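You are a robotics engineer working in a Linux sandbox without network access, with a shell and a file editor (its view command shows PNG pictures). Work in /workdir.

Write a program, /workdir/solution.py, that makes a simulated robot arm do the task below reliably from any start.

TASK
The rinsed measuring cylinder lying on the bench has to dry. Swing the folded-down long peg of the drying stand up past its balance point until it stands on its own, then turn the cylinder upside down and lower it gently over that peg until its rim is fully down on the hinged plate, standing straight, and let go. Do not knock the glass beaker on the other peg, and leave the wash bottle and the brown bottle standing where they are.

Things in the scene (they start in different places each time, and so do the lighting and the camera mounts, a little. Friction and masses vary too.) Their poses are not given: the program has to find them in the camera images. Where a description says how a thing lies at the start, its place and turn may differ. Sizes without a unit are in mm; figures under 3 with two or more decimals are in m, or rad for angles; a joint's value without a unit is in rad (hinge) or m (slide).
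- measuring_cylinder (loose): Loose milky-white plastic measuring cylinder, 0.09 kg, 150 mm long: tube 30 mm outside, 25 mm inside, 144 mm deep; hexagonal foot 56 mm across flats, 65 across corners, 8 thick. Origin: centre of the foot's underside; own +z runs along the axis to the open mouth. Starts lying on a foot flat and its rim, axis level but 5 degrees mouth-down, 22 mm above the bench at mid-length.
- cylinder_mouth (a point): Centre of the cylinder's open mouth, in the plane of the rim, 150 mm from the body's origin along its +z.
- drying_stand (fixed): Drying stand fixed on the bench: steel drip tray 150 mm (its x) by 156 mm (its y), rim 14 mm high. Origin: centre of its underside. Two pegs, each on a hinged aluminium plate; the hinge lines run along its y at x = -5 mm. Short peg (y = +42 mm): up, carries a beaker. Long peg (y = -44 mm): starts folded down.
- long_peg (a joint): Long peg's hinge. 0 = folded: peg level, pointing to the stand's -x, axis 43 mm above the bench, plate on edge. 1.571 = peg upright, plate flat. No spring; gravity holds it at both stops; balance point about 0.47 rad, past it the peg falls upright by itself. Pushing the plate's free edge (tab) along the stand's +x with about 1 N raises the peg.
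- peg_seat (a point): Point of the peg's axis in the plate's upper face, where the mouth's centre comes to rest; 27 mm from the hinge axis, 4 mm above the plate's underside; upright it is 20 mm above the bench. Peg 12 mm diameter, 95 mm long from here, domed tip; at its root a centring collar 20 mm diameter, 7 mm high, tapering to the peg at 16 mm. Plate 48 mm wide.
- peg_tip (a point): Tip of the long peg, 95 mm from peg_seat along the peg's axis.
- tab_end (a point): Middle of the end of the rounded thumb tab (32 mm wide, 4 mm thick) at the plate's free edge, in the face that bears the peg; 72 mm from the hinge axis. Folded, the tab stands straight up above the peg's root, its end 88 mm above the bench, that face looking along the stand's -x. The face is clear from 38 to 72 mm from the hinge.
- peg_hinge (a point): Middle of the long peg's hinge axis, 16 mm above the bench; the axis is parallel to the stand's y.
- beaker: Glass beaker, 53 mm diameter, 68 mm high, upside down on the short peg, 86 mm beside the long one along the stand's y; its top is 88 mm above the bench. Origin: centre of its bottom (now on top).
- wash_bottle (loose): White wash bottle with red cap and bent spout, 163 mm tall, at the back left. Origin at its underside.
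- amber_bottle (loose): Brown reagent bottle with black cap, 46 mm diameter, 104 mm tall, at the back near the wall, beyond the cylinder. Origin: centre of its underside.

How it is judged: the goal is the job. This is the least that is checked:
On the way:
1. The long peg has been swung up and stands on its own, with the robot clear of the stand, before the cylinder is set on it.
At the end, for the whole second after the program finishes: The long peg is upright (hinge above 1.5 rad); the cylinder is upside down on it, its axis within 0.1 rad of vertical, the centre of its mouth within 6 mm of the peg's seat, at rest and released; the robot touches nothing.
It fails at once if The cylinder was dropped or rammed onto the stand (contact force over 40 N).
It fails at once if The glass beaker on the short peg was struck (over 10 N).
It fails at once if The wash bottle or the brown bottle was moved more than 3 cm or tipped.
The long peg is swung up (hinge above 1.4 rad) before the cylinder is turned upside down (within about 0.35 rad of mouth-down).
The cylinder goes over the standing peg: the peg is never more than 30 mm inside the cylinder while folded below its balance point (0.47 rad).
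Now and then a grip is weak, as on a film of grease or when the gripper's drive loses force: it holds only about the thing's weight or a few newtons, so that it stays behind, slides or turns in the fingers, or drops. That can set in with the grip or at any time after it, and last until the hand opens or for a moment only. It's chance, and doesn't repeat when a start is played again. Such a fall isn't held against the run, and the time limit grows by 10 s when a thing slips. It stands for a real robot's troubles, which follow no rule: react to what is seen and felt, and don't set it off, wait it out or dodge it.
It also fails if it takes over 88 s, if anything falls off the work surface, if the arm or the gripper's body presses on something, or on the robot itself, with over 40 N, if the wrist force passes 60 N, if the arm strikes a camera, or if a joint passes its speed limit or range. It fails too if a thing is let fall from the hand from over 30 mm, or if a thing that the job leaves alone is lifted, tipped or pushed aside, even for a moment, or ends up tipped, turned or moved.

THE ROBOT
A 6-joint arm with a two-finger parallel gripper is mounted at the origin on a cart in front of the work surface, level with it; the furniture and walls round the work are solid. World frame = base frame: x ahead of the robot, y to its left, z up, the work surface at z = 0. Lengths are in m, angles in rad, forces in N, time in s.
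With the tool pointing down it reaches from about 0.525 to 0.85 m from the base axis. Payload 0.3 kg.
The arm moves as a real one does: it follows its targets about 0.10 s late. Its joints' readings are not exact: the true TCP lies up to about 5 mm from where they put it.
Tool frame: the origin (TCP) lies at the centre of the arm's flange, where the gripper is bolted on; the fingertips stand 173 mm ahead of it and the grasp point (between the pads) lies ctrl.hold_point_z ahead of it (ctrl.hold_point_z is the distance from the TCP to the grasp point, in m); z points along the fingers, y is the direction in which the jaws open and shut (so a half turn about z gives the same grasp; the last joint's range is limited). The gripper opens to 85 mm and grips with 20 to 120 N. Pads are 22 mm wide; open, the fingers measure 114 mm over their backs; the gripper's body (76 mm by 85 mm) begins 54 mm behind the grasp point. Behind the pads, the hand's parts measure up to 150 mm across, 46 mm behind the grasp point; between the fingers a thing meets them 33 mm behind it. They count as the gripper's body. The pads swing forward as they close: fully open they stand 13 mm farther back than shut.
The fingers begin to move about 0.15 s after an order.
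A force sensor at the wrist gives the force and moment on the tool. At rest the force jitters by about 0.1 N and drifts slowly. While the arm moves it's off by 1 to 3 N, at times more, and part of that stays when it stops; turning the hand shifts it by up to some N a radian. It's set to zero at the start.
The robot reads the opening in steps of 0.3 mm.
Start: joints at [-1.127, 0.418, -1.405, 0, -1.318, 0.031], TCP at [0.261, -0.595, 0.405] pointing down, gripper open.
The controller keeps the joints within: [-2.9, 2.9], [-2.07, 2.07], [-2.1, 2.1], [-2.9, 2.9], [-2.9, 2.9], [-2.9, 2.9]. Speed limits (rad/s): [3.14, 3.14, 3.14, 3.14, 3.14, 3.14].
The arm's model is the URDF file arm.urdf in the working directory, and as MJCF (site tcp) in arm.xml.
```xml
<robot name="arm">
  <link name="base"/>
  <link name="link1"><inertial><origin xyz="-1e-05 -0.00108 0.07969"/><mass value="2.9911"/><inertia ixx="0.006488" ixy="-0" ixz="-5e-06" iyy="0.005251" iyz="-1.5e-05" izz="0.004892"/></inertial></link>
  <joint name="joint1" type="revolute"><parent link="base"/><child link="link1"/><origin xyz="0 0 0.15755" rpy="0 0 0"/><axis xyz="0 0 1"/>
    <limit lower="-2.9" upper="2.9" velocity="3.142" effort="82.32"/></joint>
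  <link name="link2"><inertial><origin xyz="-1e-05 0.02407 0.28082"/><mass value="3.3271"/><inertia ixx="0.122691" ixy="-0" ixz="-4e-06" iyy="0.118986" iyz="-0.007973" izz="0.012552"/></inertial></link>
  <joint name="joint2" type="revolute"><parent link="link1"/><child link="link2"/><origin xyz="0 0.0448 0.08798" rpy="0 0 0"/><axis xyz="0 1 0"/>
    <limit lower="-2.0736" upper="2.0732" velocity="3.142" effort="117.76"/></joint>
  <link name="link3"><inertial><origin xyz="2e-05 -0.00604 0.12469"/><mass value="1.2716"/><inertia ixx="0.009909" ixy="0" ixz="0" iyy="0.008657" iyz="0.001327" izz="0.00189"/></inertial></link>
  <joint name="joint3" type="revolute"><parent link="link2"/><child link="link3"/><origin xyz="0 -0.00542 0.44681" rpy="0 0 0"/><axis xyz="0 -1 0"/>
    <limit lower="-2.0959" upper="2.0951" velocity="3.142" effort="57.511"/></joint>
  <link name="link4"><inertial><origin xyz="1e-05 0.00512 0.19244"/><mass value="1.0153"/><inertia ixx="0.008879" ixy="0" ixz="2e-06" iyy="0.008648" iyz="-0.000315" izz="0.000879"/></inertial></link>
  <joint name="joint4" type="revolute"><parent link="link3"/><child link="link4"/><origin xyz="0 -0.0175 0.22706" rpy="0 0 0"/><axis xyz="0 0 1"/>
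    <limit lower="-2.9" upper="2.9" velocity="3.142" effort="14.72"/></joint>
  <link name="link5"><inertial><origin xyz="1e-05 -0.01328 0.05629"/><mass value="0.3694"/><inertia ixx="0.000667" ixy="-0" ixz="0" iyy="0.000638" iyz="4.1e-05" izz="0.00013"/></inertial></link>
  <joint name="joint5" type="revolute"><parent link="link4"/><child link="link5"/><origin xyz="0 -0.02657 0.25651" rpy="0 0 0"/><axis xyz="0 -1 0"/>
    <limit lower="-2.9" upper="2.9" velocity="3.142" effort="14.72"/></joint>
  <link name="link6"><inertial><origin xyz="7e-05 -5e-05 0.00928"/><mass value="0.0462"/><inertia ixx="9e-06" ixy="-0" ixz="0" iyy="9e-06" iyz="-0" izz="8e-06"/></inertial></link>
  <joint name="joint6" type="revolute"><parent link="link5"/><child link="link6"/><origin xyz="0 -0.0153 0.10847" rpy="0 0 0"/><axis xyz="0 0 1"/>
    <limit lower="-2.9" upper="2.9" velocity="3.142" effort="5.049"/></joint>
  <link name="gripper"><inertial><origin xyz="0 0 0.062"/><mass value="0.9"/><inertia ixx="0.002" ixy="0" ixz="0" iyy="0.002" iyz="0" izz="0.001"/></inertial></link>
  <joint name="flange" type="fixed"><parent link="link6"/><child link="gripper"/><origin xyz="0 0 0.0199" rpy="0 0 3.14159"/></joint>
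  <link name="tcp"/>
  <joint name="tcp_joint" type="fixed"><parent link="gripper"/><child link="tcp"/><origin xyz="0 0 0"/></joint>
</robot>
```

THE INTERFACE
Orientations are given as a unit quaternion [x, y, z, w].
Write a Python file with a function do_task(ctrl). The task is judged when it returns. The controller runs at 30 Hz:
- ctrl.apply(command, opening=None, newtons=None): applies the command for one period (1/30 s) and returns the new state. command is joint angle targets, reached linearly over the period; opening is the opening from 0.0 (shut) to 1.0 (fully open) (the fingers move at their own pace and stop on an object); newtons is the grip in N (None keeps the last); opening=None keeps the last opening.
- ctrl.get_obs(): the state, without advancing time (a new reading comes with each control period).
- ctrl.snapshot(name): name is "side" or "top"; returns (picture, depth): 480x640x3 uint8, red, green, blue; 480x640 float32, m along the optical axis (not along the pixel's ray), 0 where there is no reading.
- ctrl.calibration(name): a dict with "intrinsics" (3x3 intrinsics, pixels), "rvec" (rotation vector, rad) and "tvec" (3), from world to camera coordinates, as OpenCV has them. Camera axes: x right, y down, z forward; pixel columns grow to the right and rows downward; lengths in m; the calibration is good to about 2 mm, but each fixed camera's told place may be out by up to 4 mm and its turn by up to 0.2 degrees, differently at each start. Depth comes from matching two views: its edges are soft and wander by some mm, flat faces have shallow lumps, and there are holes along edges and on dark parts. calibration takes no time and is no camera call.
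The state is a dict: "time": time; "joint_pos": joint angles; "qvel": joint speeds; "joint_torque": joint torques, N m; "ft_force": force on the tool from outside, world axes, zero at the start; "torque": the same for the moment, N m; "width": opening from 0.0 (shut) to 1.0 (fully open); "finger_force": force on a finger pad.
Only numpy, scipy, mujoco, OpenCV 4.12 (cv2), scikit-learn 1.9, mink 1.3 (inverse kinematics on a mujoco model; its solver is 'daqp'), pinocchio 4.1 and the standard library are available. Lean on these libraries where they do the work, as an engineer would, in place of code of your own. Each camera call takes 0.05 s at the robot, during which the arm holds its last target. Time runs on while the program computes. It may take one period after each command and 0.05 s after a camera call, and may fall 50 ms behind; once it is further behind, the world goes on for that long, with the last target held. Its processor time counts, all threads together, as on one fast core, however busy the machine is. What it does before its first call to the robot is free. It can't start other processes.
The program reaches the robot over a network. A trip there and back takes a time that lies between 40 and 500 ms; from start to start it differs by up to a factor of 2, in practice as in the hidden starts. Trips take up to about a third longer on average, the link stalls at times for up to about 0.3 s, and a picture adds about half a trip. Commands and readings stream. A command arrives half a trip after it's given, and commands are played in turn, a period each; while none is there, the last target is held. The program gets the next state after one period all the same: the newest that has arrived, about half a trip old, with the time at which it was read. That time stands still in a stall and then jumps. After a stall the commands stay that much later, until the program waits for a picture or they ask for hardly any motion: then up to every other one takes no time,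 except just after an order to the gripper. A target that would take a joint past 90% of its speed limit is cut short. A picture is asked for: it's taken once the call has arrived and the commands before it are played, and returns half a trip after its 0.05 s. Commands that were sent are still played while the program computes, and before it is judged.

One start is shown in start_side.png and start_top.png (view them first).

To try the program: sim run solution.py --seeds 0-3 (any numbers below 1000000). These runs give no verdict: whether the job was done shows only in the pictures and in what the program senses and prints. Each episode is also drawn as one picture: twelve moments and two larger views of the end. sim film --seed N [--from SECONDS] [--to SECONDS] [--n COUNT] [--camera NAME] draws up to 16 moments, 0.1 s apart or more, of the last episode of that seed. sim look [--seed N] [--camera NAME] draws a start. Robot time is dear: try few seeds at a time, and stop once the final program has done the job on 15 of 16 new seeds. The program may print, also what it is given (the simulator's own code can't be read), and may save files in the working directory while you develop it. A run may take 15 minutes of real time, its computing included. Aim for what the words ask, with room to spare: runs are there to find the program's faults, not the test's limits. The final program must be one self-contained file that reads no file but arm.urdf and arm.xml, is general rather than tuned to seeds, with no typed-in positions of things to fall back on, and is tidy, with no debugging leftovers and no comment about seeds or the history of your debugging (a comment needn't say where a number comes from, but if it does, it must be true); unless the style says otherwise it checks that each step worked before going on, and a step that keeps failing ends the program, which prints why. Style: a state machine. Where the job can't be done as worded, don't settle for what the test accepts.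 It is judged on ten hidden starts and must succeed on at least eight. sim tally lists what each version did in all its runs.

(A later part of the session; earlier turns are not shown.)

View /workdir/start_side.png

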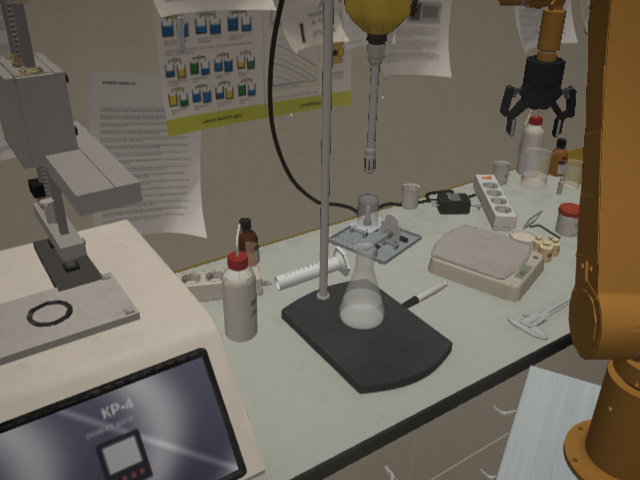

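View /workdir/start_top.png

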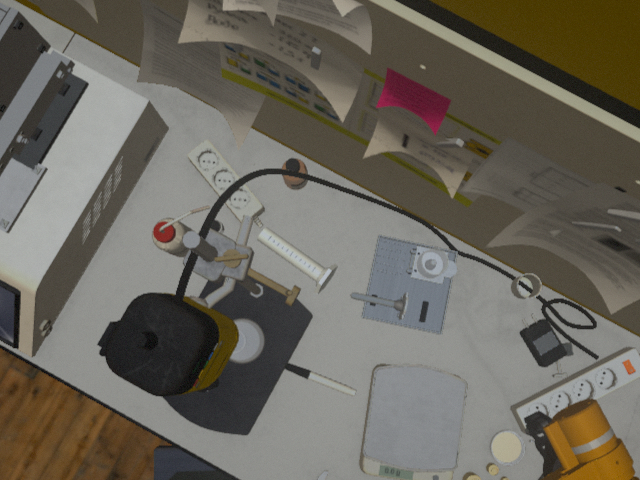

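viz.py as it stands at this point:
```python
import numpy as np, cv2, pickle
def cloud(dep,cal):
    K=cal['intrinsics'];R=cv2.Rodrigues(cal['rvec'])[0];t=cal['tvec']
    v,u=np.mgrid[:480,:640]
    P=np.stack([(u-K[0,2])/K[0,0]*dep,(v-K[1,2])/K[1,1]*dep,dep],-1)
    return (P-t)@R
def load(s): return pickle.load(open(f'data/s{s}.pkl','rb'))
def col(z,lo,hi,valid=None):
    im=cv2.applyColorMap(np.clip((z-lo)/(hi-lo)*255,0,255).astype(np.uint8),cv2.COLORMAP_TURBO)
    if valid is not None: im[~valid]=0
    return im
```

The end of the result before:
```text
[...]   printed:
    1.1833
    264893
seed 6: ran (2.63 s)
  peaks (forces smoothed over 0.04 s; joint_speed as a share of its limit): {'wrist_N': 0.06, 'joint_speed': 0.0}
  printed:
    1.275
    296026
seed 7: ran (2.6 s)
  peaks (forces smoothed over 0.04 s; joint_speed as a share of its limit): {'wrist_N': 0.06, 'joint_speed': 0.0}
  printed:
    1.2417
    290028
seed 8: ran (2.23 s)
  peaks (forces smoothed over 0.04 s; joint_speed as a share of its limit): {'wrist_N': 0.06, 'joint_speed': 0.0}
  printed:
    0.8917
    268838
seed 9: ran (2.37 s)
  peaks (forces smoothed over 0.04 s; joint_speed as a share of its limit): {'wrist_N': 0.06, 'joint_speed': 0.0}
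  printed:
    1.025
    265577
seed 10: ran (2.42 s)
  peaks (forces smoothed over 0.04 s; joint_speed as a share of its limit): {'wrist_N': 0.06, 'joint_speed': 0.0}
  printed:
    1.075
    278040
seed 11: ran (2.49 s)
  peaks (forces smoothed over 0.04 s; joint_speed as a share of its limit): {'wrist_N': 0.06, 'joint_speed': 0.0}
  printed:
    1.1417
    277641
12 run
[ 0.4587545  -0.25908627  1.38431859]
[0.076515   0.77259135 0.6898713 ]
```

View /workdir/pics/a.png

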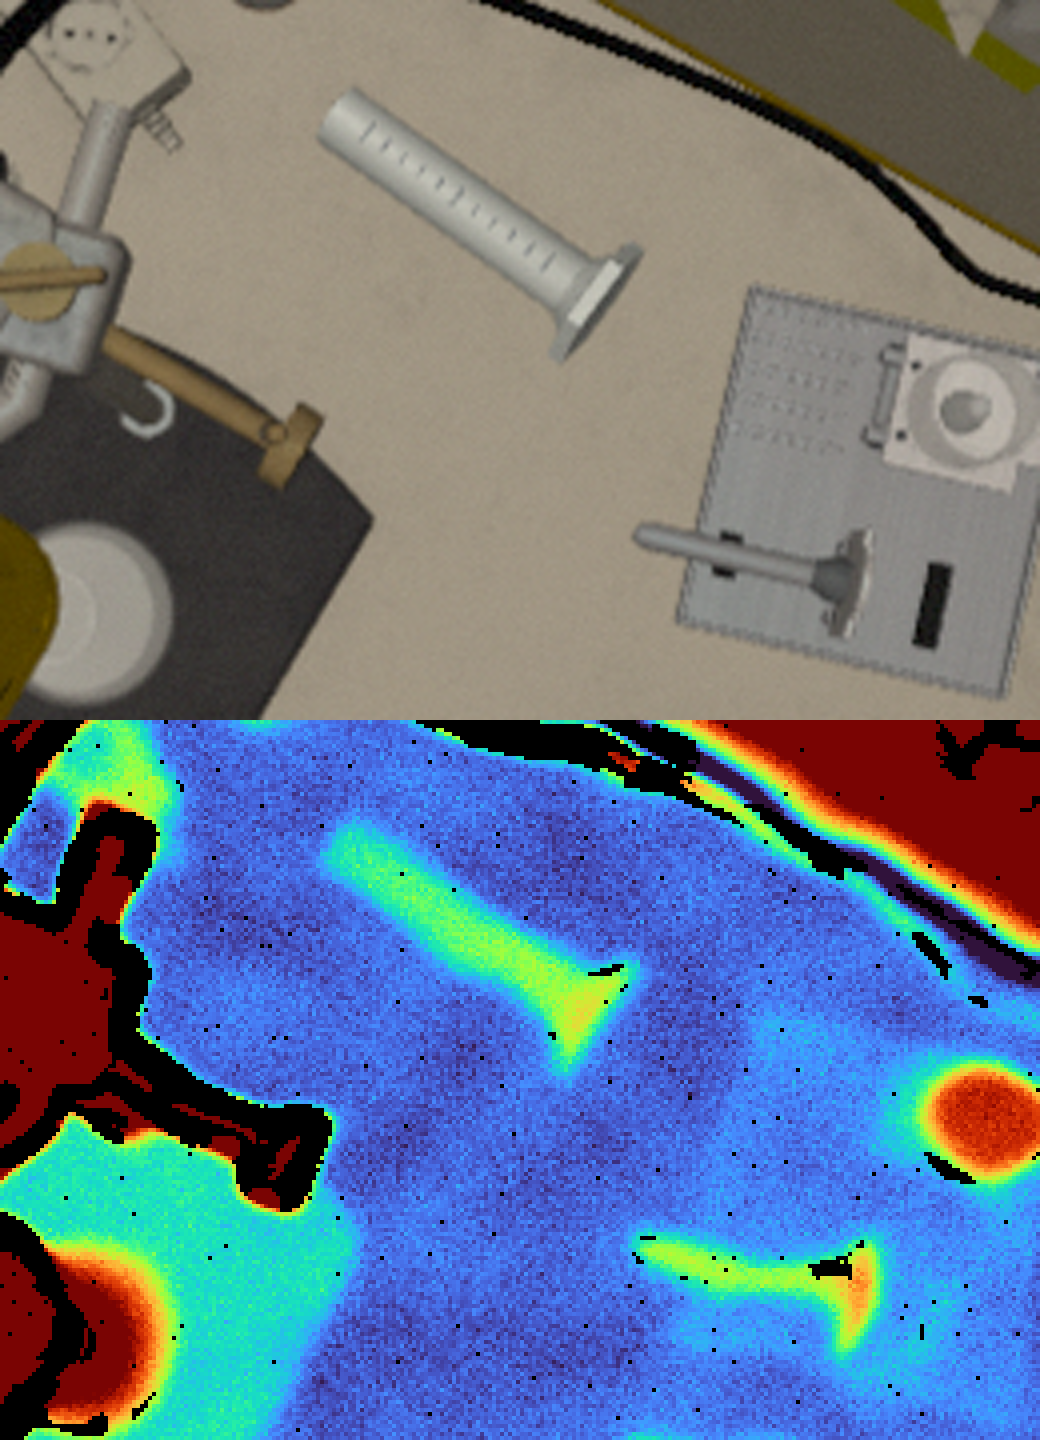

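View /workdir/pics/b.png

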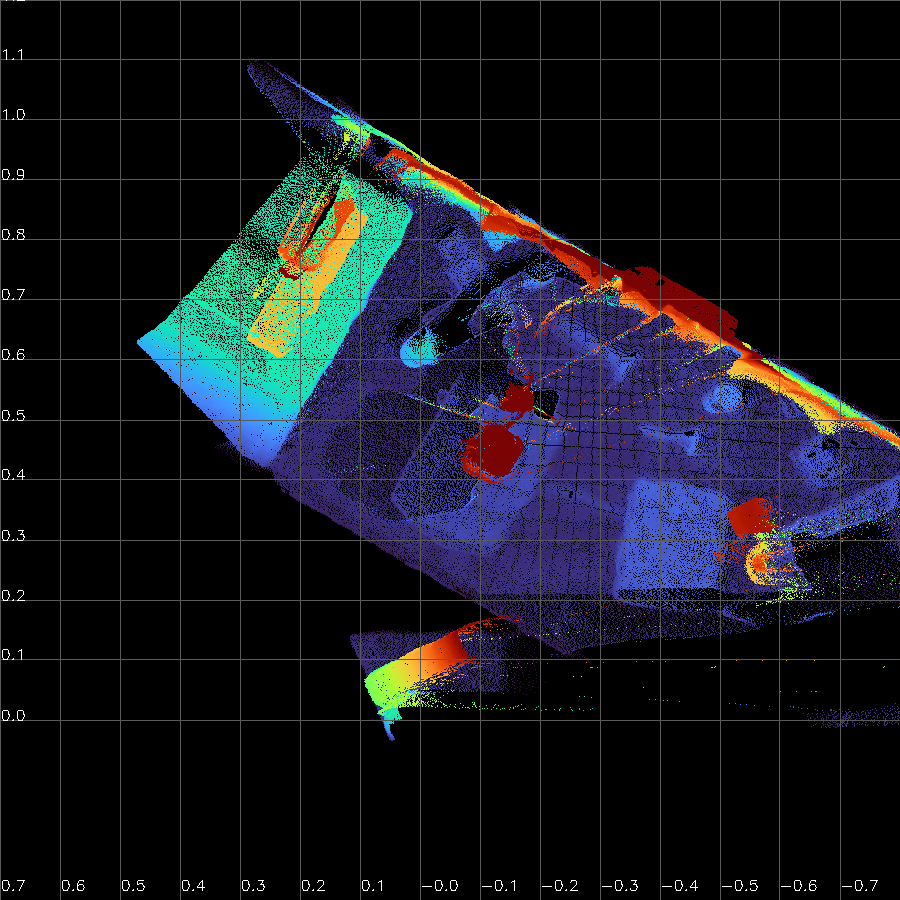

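```bash
cd /workdir; python - <<'E'
from viz import *
ims=[]
for s in range(12):
    d=load(s)
    im,dep=d['top'][0]
    ims.append(cv2.resize(im[140:400,200:520,::-1],None,fx=1.6,fy=1.6,interpolation=cv2.INTER_CUBIC))
    print(s,[np.round(-cv2.Rodrigues(d[n+'_cal']['rvec'])[0].T@d[n+'_cal']['tvec'],3) for n in('top','side')],d['top_cal']['intrinsics'][0])
cv2.imwrite('pics/a.png',np.vstack([np.hstack(ims[i:i+3]) for i in range(0,12,3)]))
ims=[]
for s in range(12):
    d=load(s)
    im,dep=d['side'][0]
    ims.append(cv2.resize(im[150:320,240:460,::-1],None,fx=2.4,fy=2.4,interpolation=cv2.INTER_CUBIC))
cv2.imwrite('pics/b.png',np.vstack([np.hstack(ims[i:i+3]) for i in range(0,12,3)]))
d=load(0)
a=np.array([x[1] for x in d['top']]);ok=(a>0).all(0);print(np.median(np.abs(a[0]-a[1])[ok]))
a=np.array([x[0] for x in d['top']]).astype(float);print(np.std(a[0]-a[1]))
E
```

View /workdir/pics/a.png

View /workdir/pics/b.png

```text
0 [array([ 0.459, -0.259,  1.384]), array([0.077, 0.773, 0.69 ])] [764.08645077   0.         329.28452429]
1 [array([ 0.461, -0.271,  1.381]), array([0.094, 0.778, 0.713])] [764.08645077   0.         329.28452429]
2 [array([ 0.446, -0.277,  1.408]), array([0.099, 0.772, 0.708])] [764.08645077   0.         329.28452429]
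3 [array([ 0.461, -0.278,  1.403]), array([0.076, 0.768, 0.704])] [764.08645077   0.         329.28452429]
4 [array([ 0.462, -0.271,  1.379]), array([0.084, 0.78 , 0.714])] [764.08645077   0.         329.28452429]
5 [array([ 0.435, -0.271,  1.41 ]), array([0.107, 0.769, 0.697])] [764.08645077   0.         329.28452429]
6 [array([ 0.444, -0.29 ,  1.405]), array([0.08 , 0.765, 0.714])] [764.08645077   0.         329.28452429]
7 [array([ 0.462, -0.259,  1.377]), array([0.078, 0.752, 0.682])] [764.08645077   0.         329.28452429]
8 [array([ 0.436, -0.263,  1.399]), array([0.105, 0.783, 0.705])] [764.08645077   0.         329.28452429]
9 [array([ 0.431, -0.277,  1.407]), array([0.095, 0.753, 0.698])] [764.08645077   0.         329.28452429]
10 [array([ 0.449, -0.274,  1.411]), array([0.091, 0.791, 0.688])] [764.08645077   0.         329.28452429]
11 [array([ 0.439, -0.273,  1.379]), array([0.081, 0.77 , 0.693])] [764.08645077   0.         329.28452429]
0.0030026436
3.0132230914888725
```

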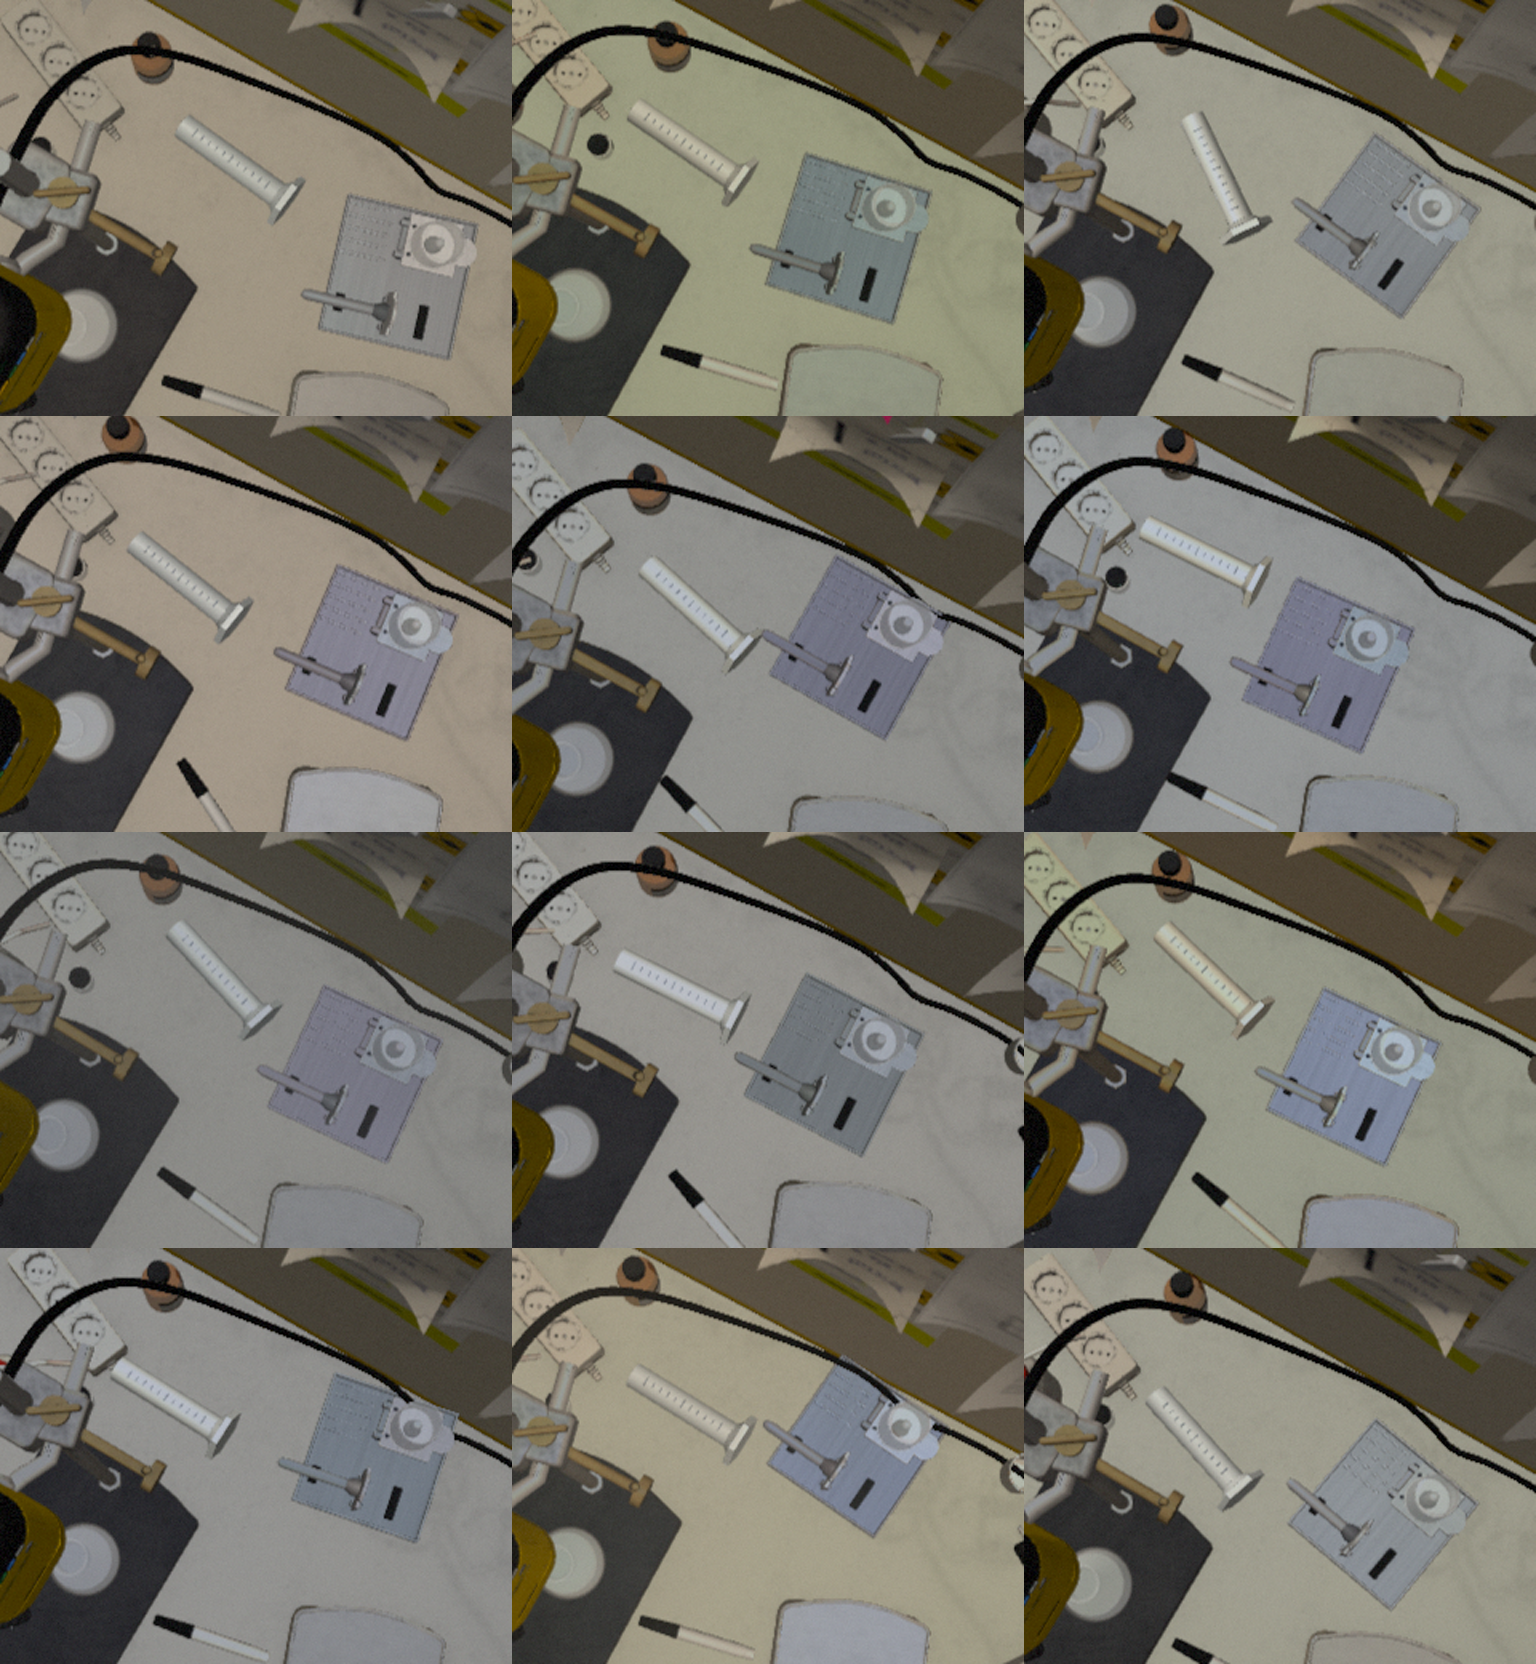

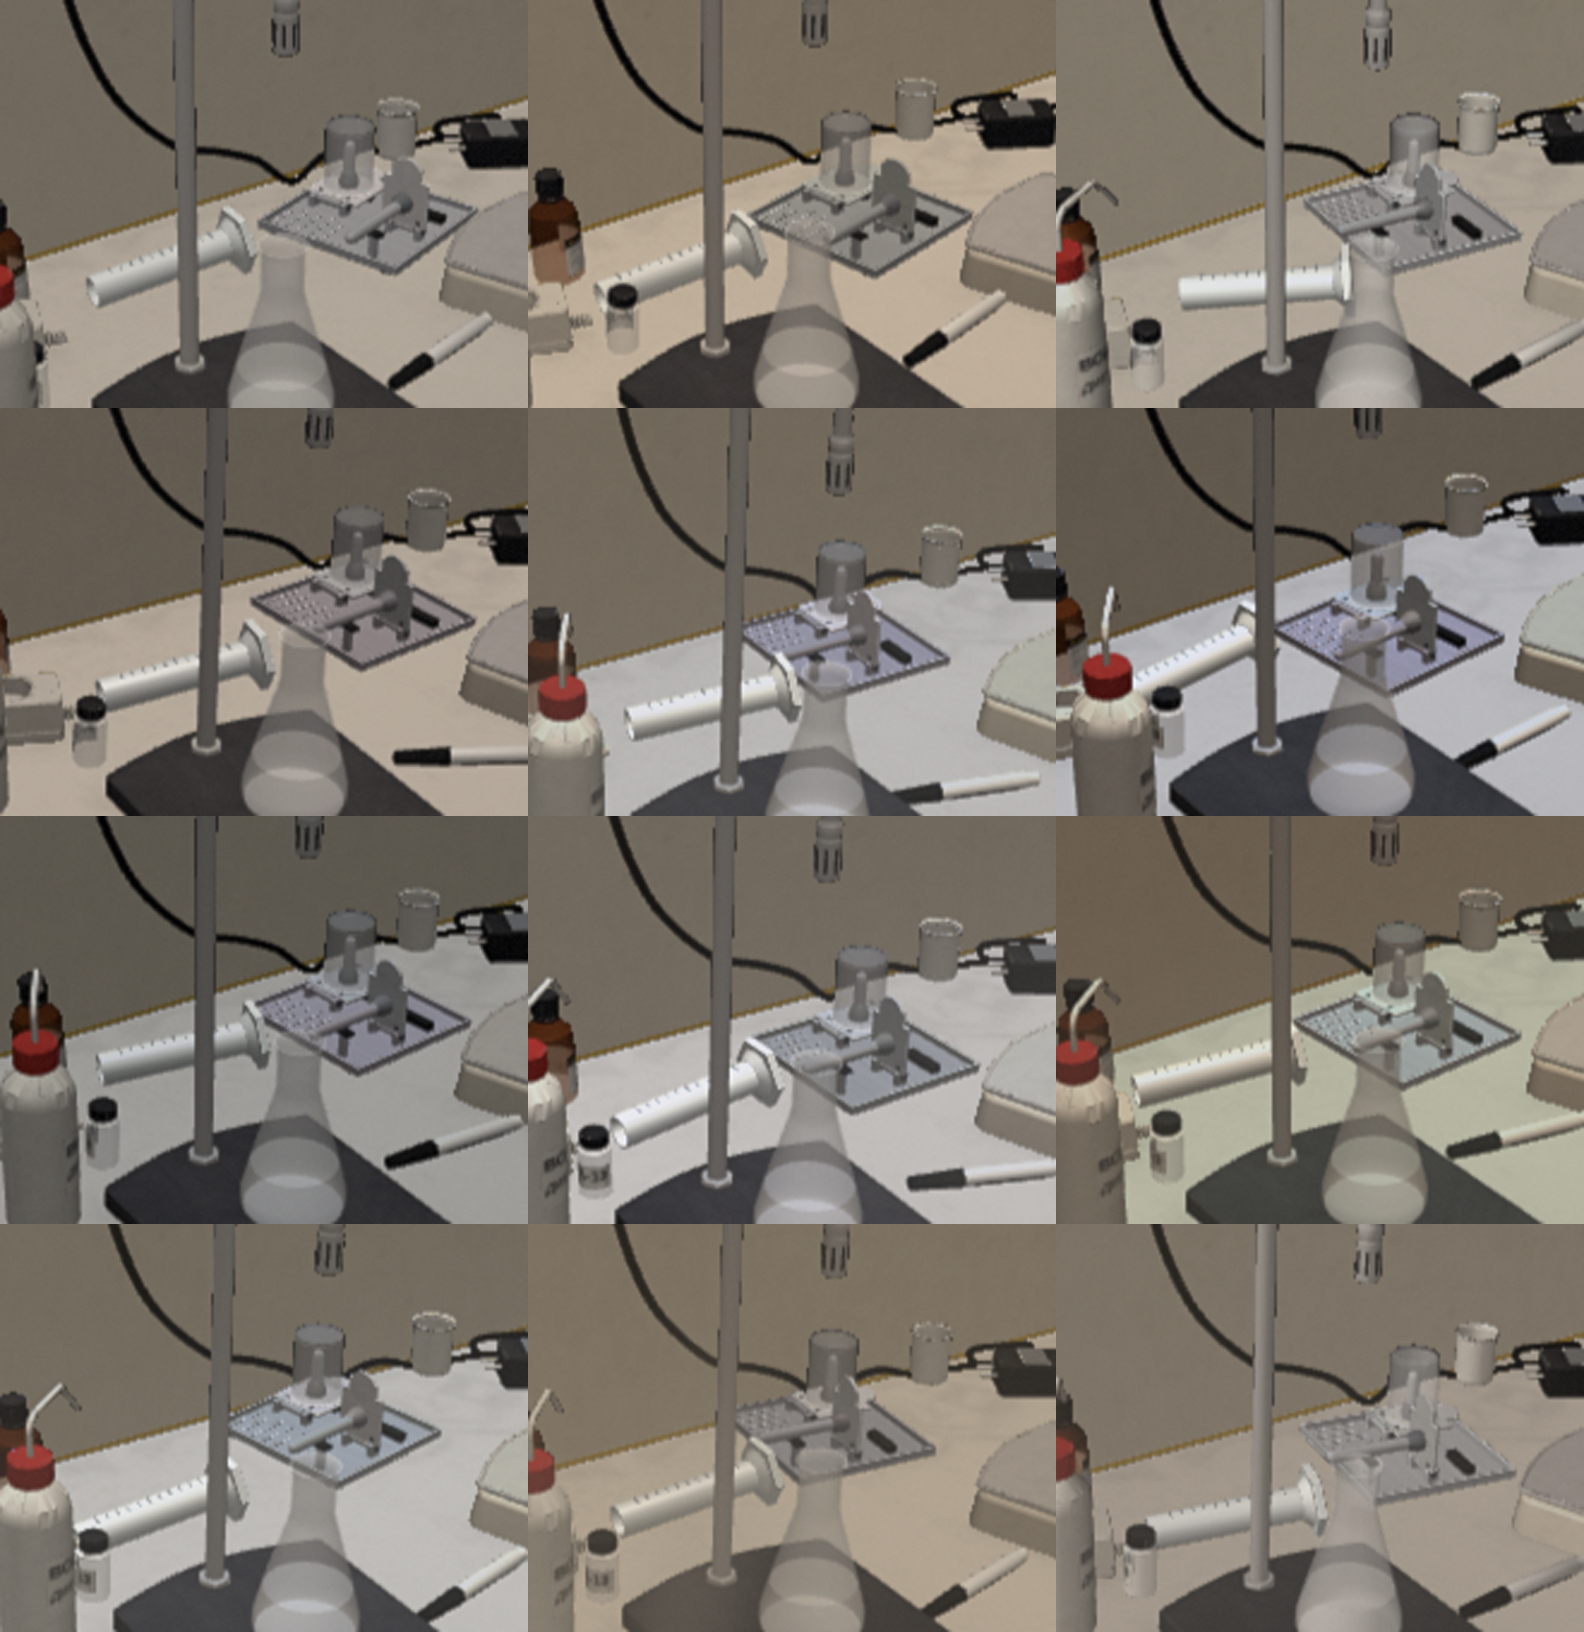

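```bash
cd /workdir; python - <<'E'
from viz import *
d=load(0)
pts=[]
for n in('top','side'):
    D=np.array([x[1] for x in d[n]]);ok=(D>0).all(0);dep=D.mean(0)*ok
    k=np.ones((3,3),np.uint8);ok&=(cv2.dilate(dep,k)-cv2.erode(dep,k))<0.03
    P=cloud(dep,d[n+'_cal']);pts.append(P[ok])
    R=cv2.Rodrigues(d[n+'_cal']['rvec'])[0]
P=np.vstack(pts)
T=[]
for lo,hi in[(.015,.07),(.07,.15),(.15,.3),(.3,.42),(.42,.55),(.55,.9)]:
    M=np.zeros((640,640,3),np.uint8)
    Q=P[(P[:,2]>lo)&(P[:,2]<hi)];Q=Q[np.argsort(Q[:,2])]
    for x in np.arange(0.1,.91,.1): cv2.line(M,(0,int((.9-x)*800)),(900,int((.9-x)*800)),(70,70,70));cv2.putText(M,'%.1f'%x,(0,int((.9-x)*800)),0,.5,(255,255,255))
    for y in np.arange(-.7,.01,.1): cv2.line(M,(int((0.02-y)*800),0),(int((0.02-y)*800),900),(70,70,70));cv2.putText(M,'%.1f'%y,(int((.02-y)*800),630),0,.5,(255,255,255))
    for p,c in zip(Q,col(Q[:,2][:,None],lo-.02,hi)[:,0]): cv2.circle(M,(int((.02-p[1])*800),int((.9-p[0])*800)),1,tuple(int(x) for x in c),-1)
    cv2.putText(M,f'{lo}-{hi}',(450,20),0,.7,(255,255,255));T.append(M)
cv2.imwrite('pics/a.png',np.vstack([np.hstack(T[:3]),np.hstack(T[3:])]))
for s in range(12):
    d=load(s)
    for n in('top','side'):
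        D=np.array([x[1] for x in d[n]]);ok=(D>0).all(0);P=cloud(D.mean(0),d[n+'_cal'])[ok]
        Q=P[(abs(P[:,2])<.015)&(P[:,0]>.2)&(P[:,0]<.9)&(abs(P[:,1]+.2)<.5)];w=np.ones(len(Q),bool)
        for i in range(6):
            A=np.c_[Q[:,0]-.5,Q[:,1]+.35,np.ones(len(Q))];c=np.linalg.lstsq(A[w],Q[w,2],rcond=None)[0];w=abs(A@c-Q[:,2])<.005
        print(s,n,np.round(c*1000,1),np.std((A@c-Q[:,2])[w]).round(4),end='   ')
    print()
d=load(0);a=np.mean([x[0] for x in d['top']],0).astype(np.uint8);b=np.mean([x[0] for x in d['side']],0).astype(np.uint8)
cv2.imwrite('pics/b.png',np.hstack([cv2.resize(a[250:375,380:505,::-1],(875,875),interpolation=cv2.INTER_CUBIC),cv2.resize(b[165:290,330:455,::-1],(875,875),interpolation=cv2.INTER_CUBIC)]))
E
```

View /workdir/pics/a.png

View /workdir/pics/b.png

```text
0 top [ 0.2 -0.4  3. ] 0.0023   0 side [-0.5 -1.3 -1.8] 0.002   
1 top [-1.   1.8 -4.3] 0.0023   1 side [-0.2 -3.1  0.4] 0.0021   
2 top [ 1.8  1.6 -4.7] 0.0024   2 side [ 8.2  0.8 -6.6] 0.0021   
3 top [-1.2 -3.2  1.1] 0.0024   3 side [ 0.9 -4.9  4. ] 0.0019   
4 top [-2.4  0.7  0.3] 0.0023   4 side [ 1.1 -0.7 -1.4] 0.0021   
5 top [ 0.9 -0.9  3.5] 0.0024   5 side [ 4.5 -1.1  1.4] 0.002   
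6 top [ 2.3 -3.2  2.4] 0.0024   6 side [ 4.5  0.6 -0.2] 0.0021   
7 top [ 2.4 -2.1 -0. ] 0.0023   7 side [ 2.4 -2.1  0.6] 0.0019   
8 top [ 0.4 -2.9 -1.9] 0.0023   8 side [ 3.5 -2.5  1.6] 0.002   
9 top [ 2.6 -2.   7.3] 0.0023   9 side [ 0.2  1.5 -6.5] 0.002   
10 top [ 0.4  2.6 -1.4] 0.0023   10 side [ 4.4  1.9 -1.3] 0.002   
11 top [-2.4 -2.2 -4.2] 0.0023   11 side [ 3.2 -1.6  3.9] 0.0021
```

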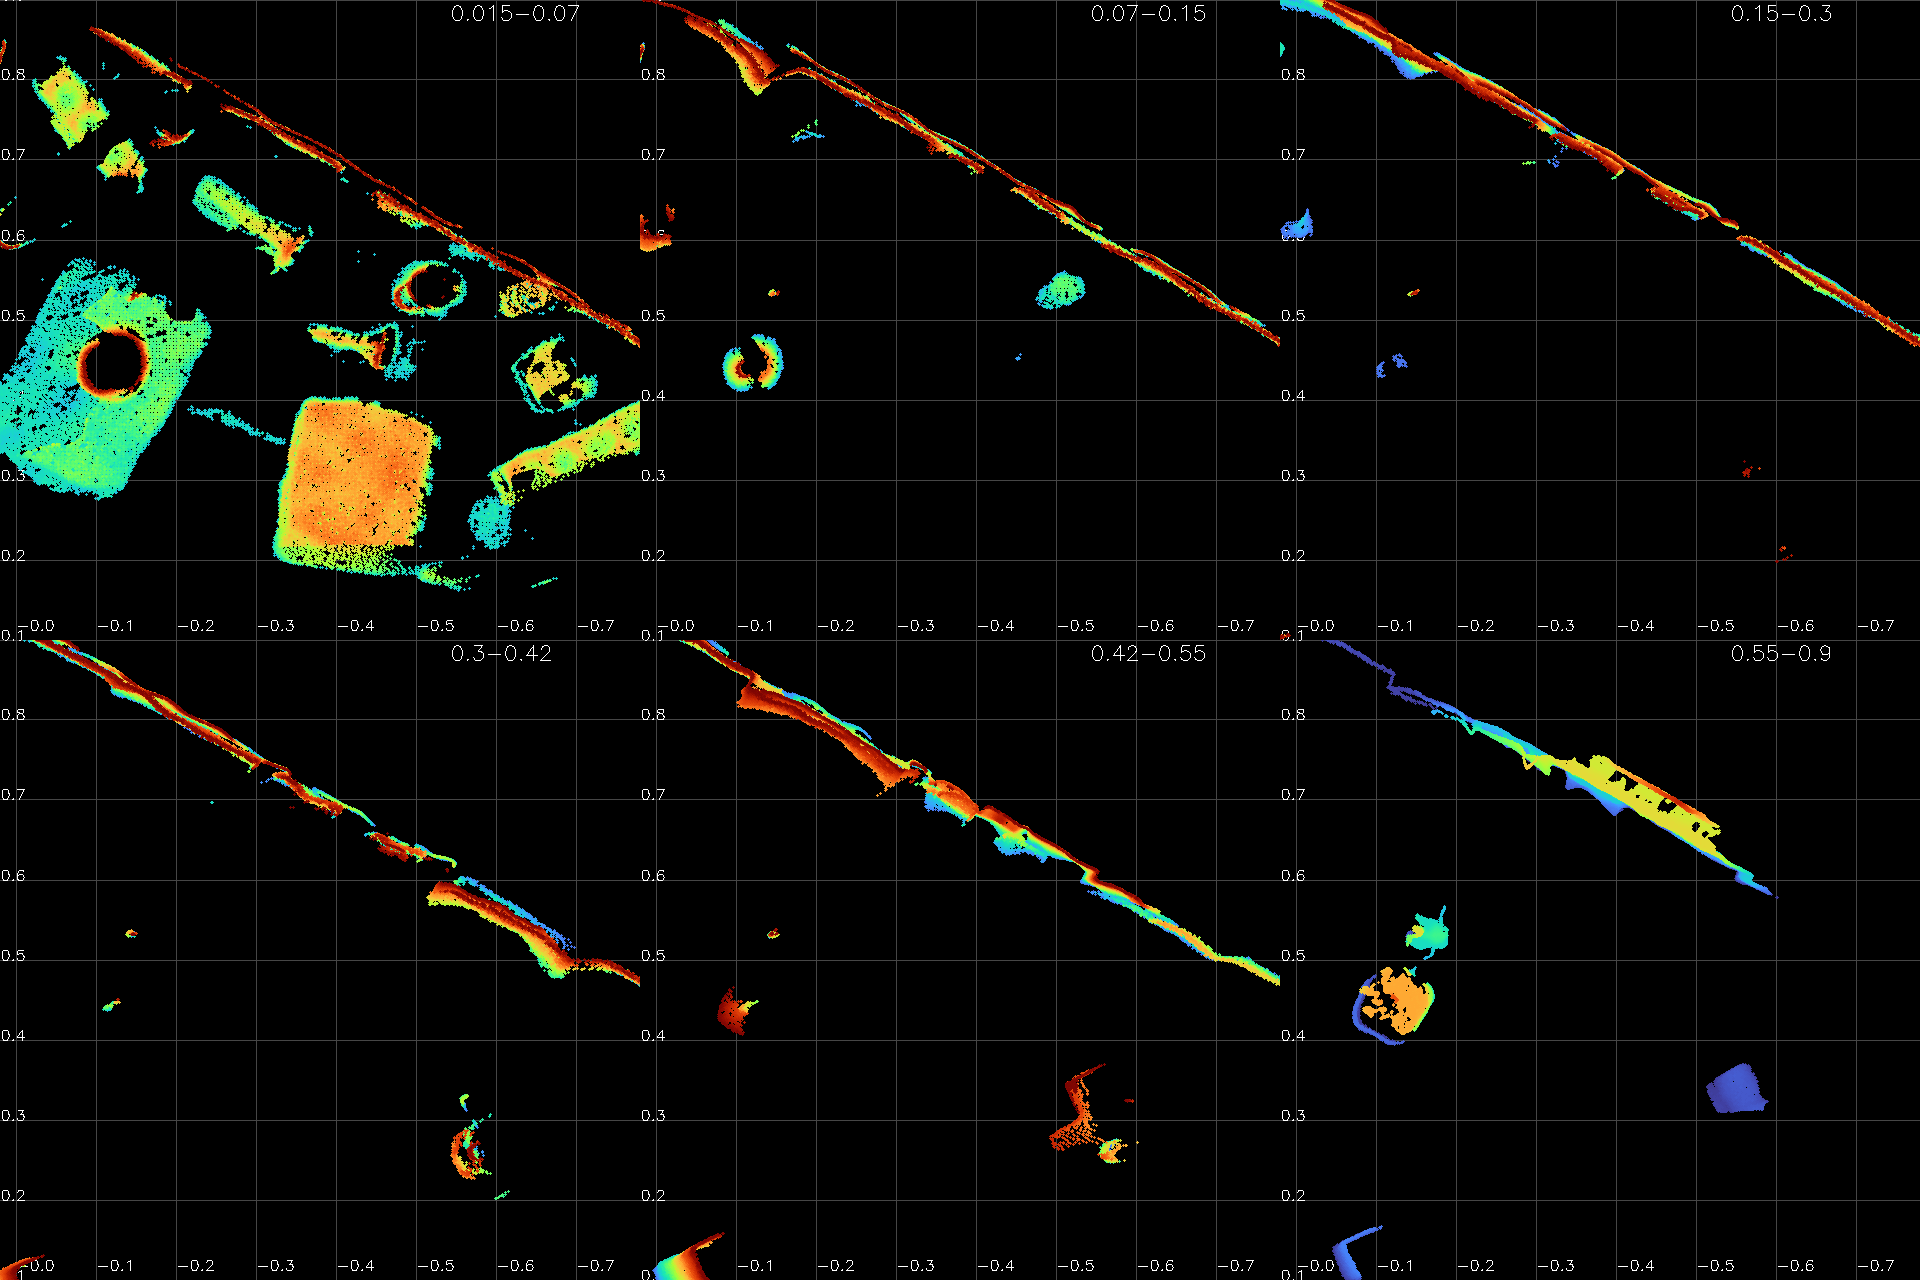

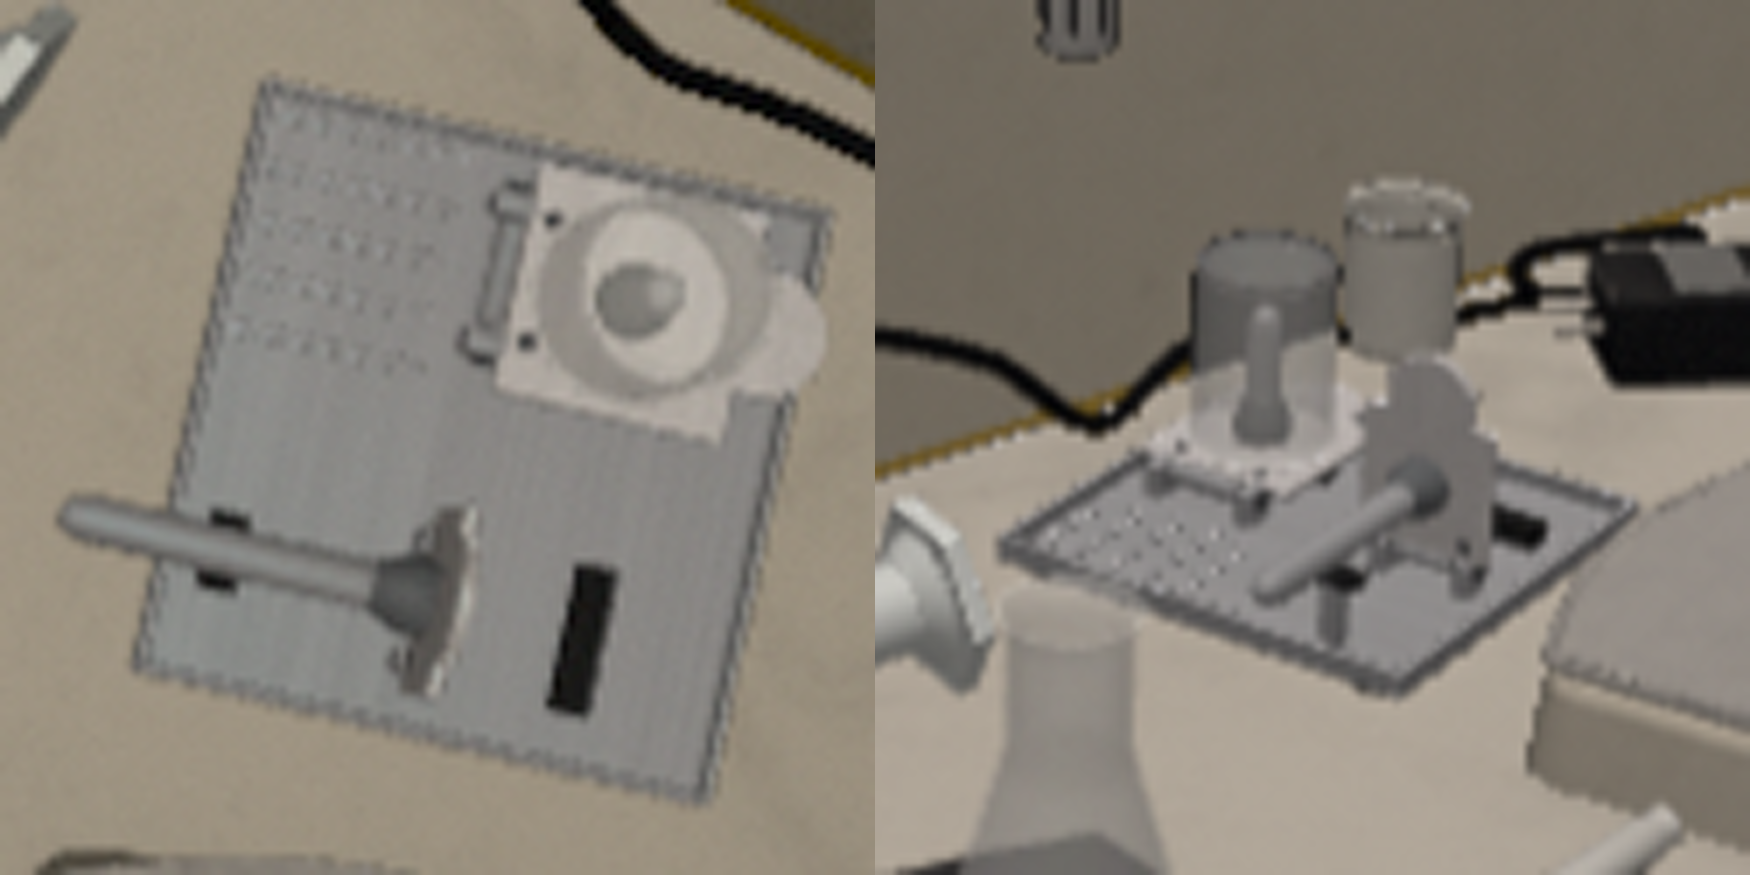

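```bash
cd /workdir; cat > p0.py <<'E'
from viz import *
from scipy.optimize import differential_evolution as de
from scipy.spatial.transform import Rotation as Rot
import time
def proj(cal,P):
    R=cv2.Rodrigues(cal['rvec'])[0];C=P@R.T+cal['tvec'];K=cal['intrinsics']
    return C[...,:2]/C[...,2:]*K[0,0]+K[:2,2]
CELL=.004
def hmap(d):
    D=np.array([x[1] for x in d['top']]);ok=(D>0).all(0);P=cloud(D.mean(0),d['top_cal'])[ok]
    i=((P[:,:2]-[0,-.9])/CELL+.5).astype(int);m=(i>=0).all(1)&(i<[230,260]).all(1)&(P[:,2]<.15)
    k=i[m,0]*260+i[m,1];n=np.bincount(k,minlength=230*260);s=np.bincount(k,P[m,2],230*260)
    return (s/np.maximum(n,1)).reshape(230,260).astype('f4'),(n>0).reshape(230,260)
def stand_h(x,y):
    h=np.where((abs(x)<.075)&(abs(y)<.078),.007,0.)
    h[(abs(y+.044)<.008)&(x>-.1)&(x<0)]=.04
    h[(abs(y+.044)<.024)&(abs(x+.007)<.007)]=.055
    h[np.hypot(x-.022,y-.042)<.028]=.085
    return h,(abs(x+.01)<.1)&(abs(y)<.085)
def match(H,V,f):
    g=np.arange(-35,36)*CELL;X,Y=np.meshgrid(g,g,indexing='ij');best=(9,)
    H=np.where(V,np.clip(H,0,.1),0).astype('f4')
    for a in np.radians(np.arange(0,360,10)):
        h,m=f(X*np.cos(a)+Y*np.sin(a),-X*np.sin(a)+Y*np.cos(a))
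        w=(m*np.where(h>.02,2,1)).astype('f4')
        s=cv2.matchTemplate(H,h.astype('f4'),cv2.TM_SQDIFF,mask=w)/(w*w).sum()
        i,j=np.unravel_index(s.argmin(),s.shape)
        best=min(best,(s[i,j]**.5,(i+35)*CELL,(j+35)*CELL-.9,a))
    return best
out=[];res=[]
for s in range(12):
    d=load(s);t=time.time();b=match(*hmap(d),stand_h);print(s,np.round(b,4),time.time()-t)
    im=np.mean([x[0] for x in d['top']],0).astype('f4')
    B=cv2.GaussianBlur(im,(0,0),.8);G=np.hypot(cv2.Sobel(B,-1,1,0),cv2.Sobel(B,-1,0,1)).mean(2)/8;G=G/(G+5)
    u=np.linspace(-1,1,30)[:,None]
    E=np.vstack([np.c_[u*.075,0*u+.078,0*u+.014],np.c_[u*.075,0*u-.078,0*u+.014],np.c_[0*u+.075,u*.078,0*u+.014],np.c_[0*u-.075,u*.078,0*u+.0]])
    def W(p,E): return Rot.from_euler('z',p[2]).apply(E)+[p[0],p[1],0]
    def c(p):
        uv=proj(d['top_cal'],W(p,E)).astype('f4')[None];return -cv2.remap(G,uv,None,1).mean()
    r=de(c,[(b[1]-.01,b[1]+.01),(b[2]-.01,b[2]+.01),(b[3]-.15,b[3]+.15)],seed=0,tol=1e-4);print(r.x,r.fun);res.append(r.x)
    gx,gy=np.meshgrid(np.arange(-110,90,.25)/1e3,np.arange(90,-90,-.25)/1e3)
    uv=proj(d['top_cal'],W(r.x,np.c_[gx.ravel(),gy.ravel(),0*gx.ravel()+.016])).astype('f4').reshape(*gx.shape,2)
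    out.append(cv2.remap(im,uv,None,cv2.INTER_CUBIC))
m=np.clip((np.mean(out,0)-30)*1.7,0,255).astype(np.uint8)[...,::-1].copy()
m=cv2.resize(m,None,fx=2,fy=2)
for x in range(-100,90,10): cv2.line(m,((x+110)*8,0),((x+110)*8,1440),(0,160,0));cv2.putText(m,str(x),((x+110)*8,15),0,.5,(0,0,255))
for y in range(-80,90,10): cv2.line(m,(0,(90-y)*8),(1600,(90-y)*8),(0,160,0));cv2.putText(m,str(y),(0,(90-y)*8),0,.5,(0,0,255))
cv2.imwrite('pics/a.png',m)
E
python p0.py
```

View /workdir/pics/a.png

```text
0 [ 0.019   0.508  -0.48    4.3633] 0.27175259590148926
[ 0.50307508 -0.47490647  4.48391449] -0.6340328454971313
1 [ 0.0209  0.508  -0.432   4.3633] 0.24915170669555664
[ 0.510482   -0.42404379  4.39124929] -0.6800806522369385
2 [ 0.0234  0.536  -0.456   4.0143] 0.24383211135864258
[ 0.53593109 -0.45000937  4.04893887] -0.6126018166542053
3 [ 0.0163  0.524  -0.46    4.1888] 0.24194955825805664
[ 0.52431359 -0.45764542  4.29622538] -0.6651698350906372
4 [ 0.0174  0.556  -0.44    4.1888] 0.23537254333496094
[ 0.55591651 -0.43665186  4.16597005] -0.6457200646400452
5 [ 0.0158  0.52   -0.388   4.1888] 0.24582266807556152
[ 0.52155259 -0.38517962  4.27714293] -0.6474304795265198
6 [ 0.0169  0.52   -0.456   4.1888] 0.23522448539733887
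[ 0.52095443 -0.45091299  4.29925835] -0.5519625544548035
7 [ 0.019   0.524  -0.432   4.1888] 0.2479407787322998
[ 0.52367017 -0.42552806  4.21858928] -0.6511420011520386
8 [ 0.0182  0.528  -0.428   4.1888] 0.2460036277770996
[ 0.52762252 -0.42111654  4.24650249] -0.5665914
9 [ 0.0162  0.568  -0.452   4.3633] 0.2333073616027832
[ 0.56807826 -0.45022816  4.38918395] -0.6367617249488831
10 [ 0.0198  0.568  -0.46    4.0143] 0.23973512649536133
[ 0.5686032  -0.45284666  4.07320888] -0.6601277589797974
11 [ 0.0175  0.52   -0.448   4.0143] 0.23841476440429688
[ 0.51940614 -0.44173165  4.01956529] -0.6100298762321472
```

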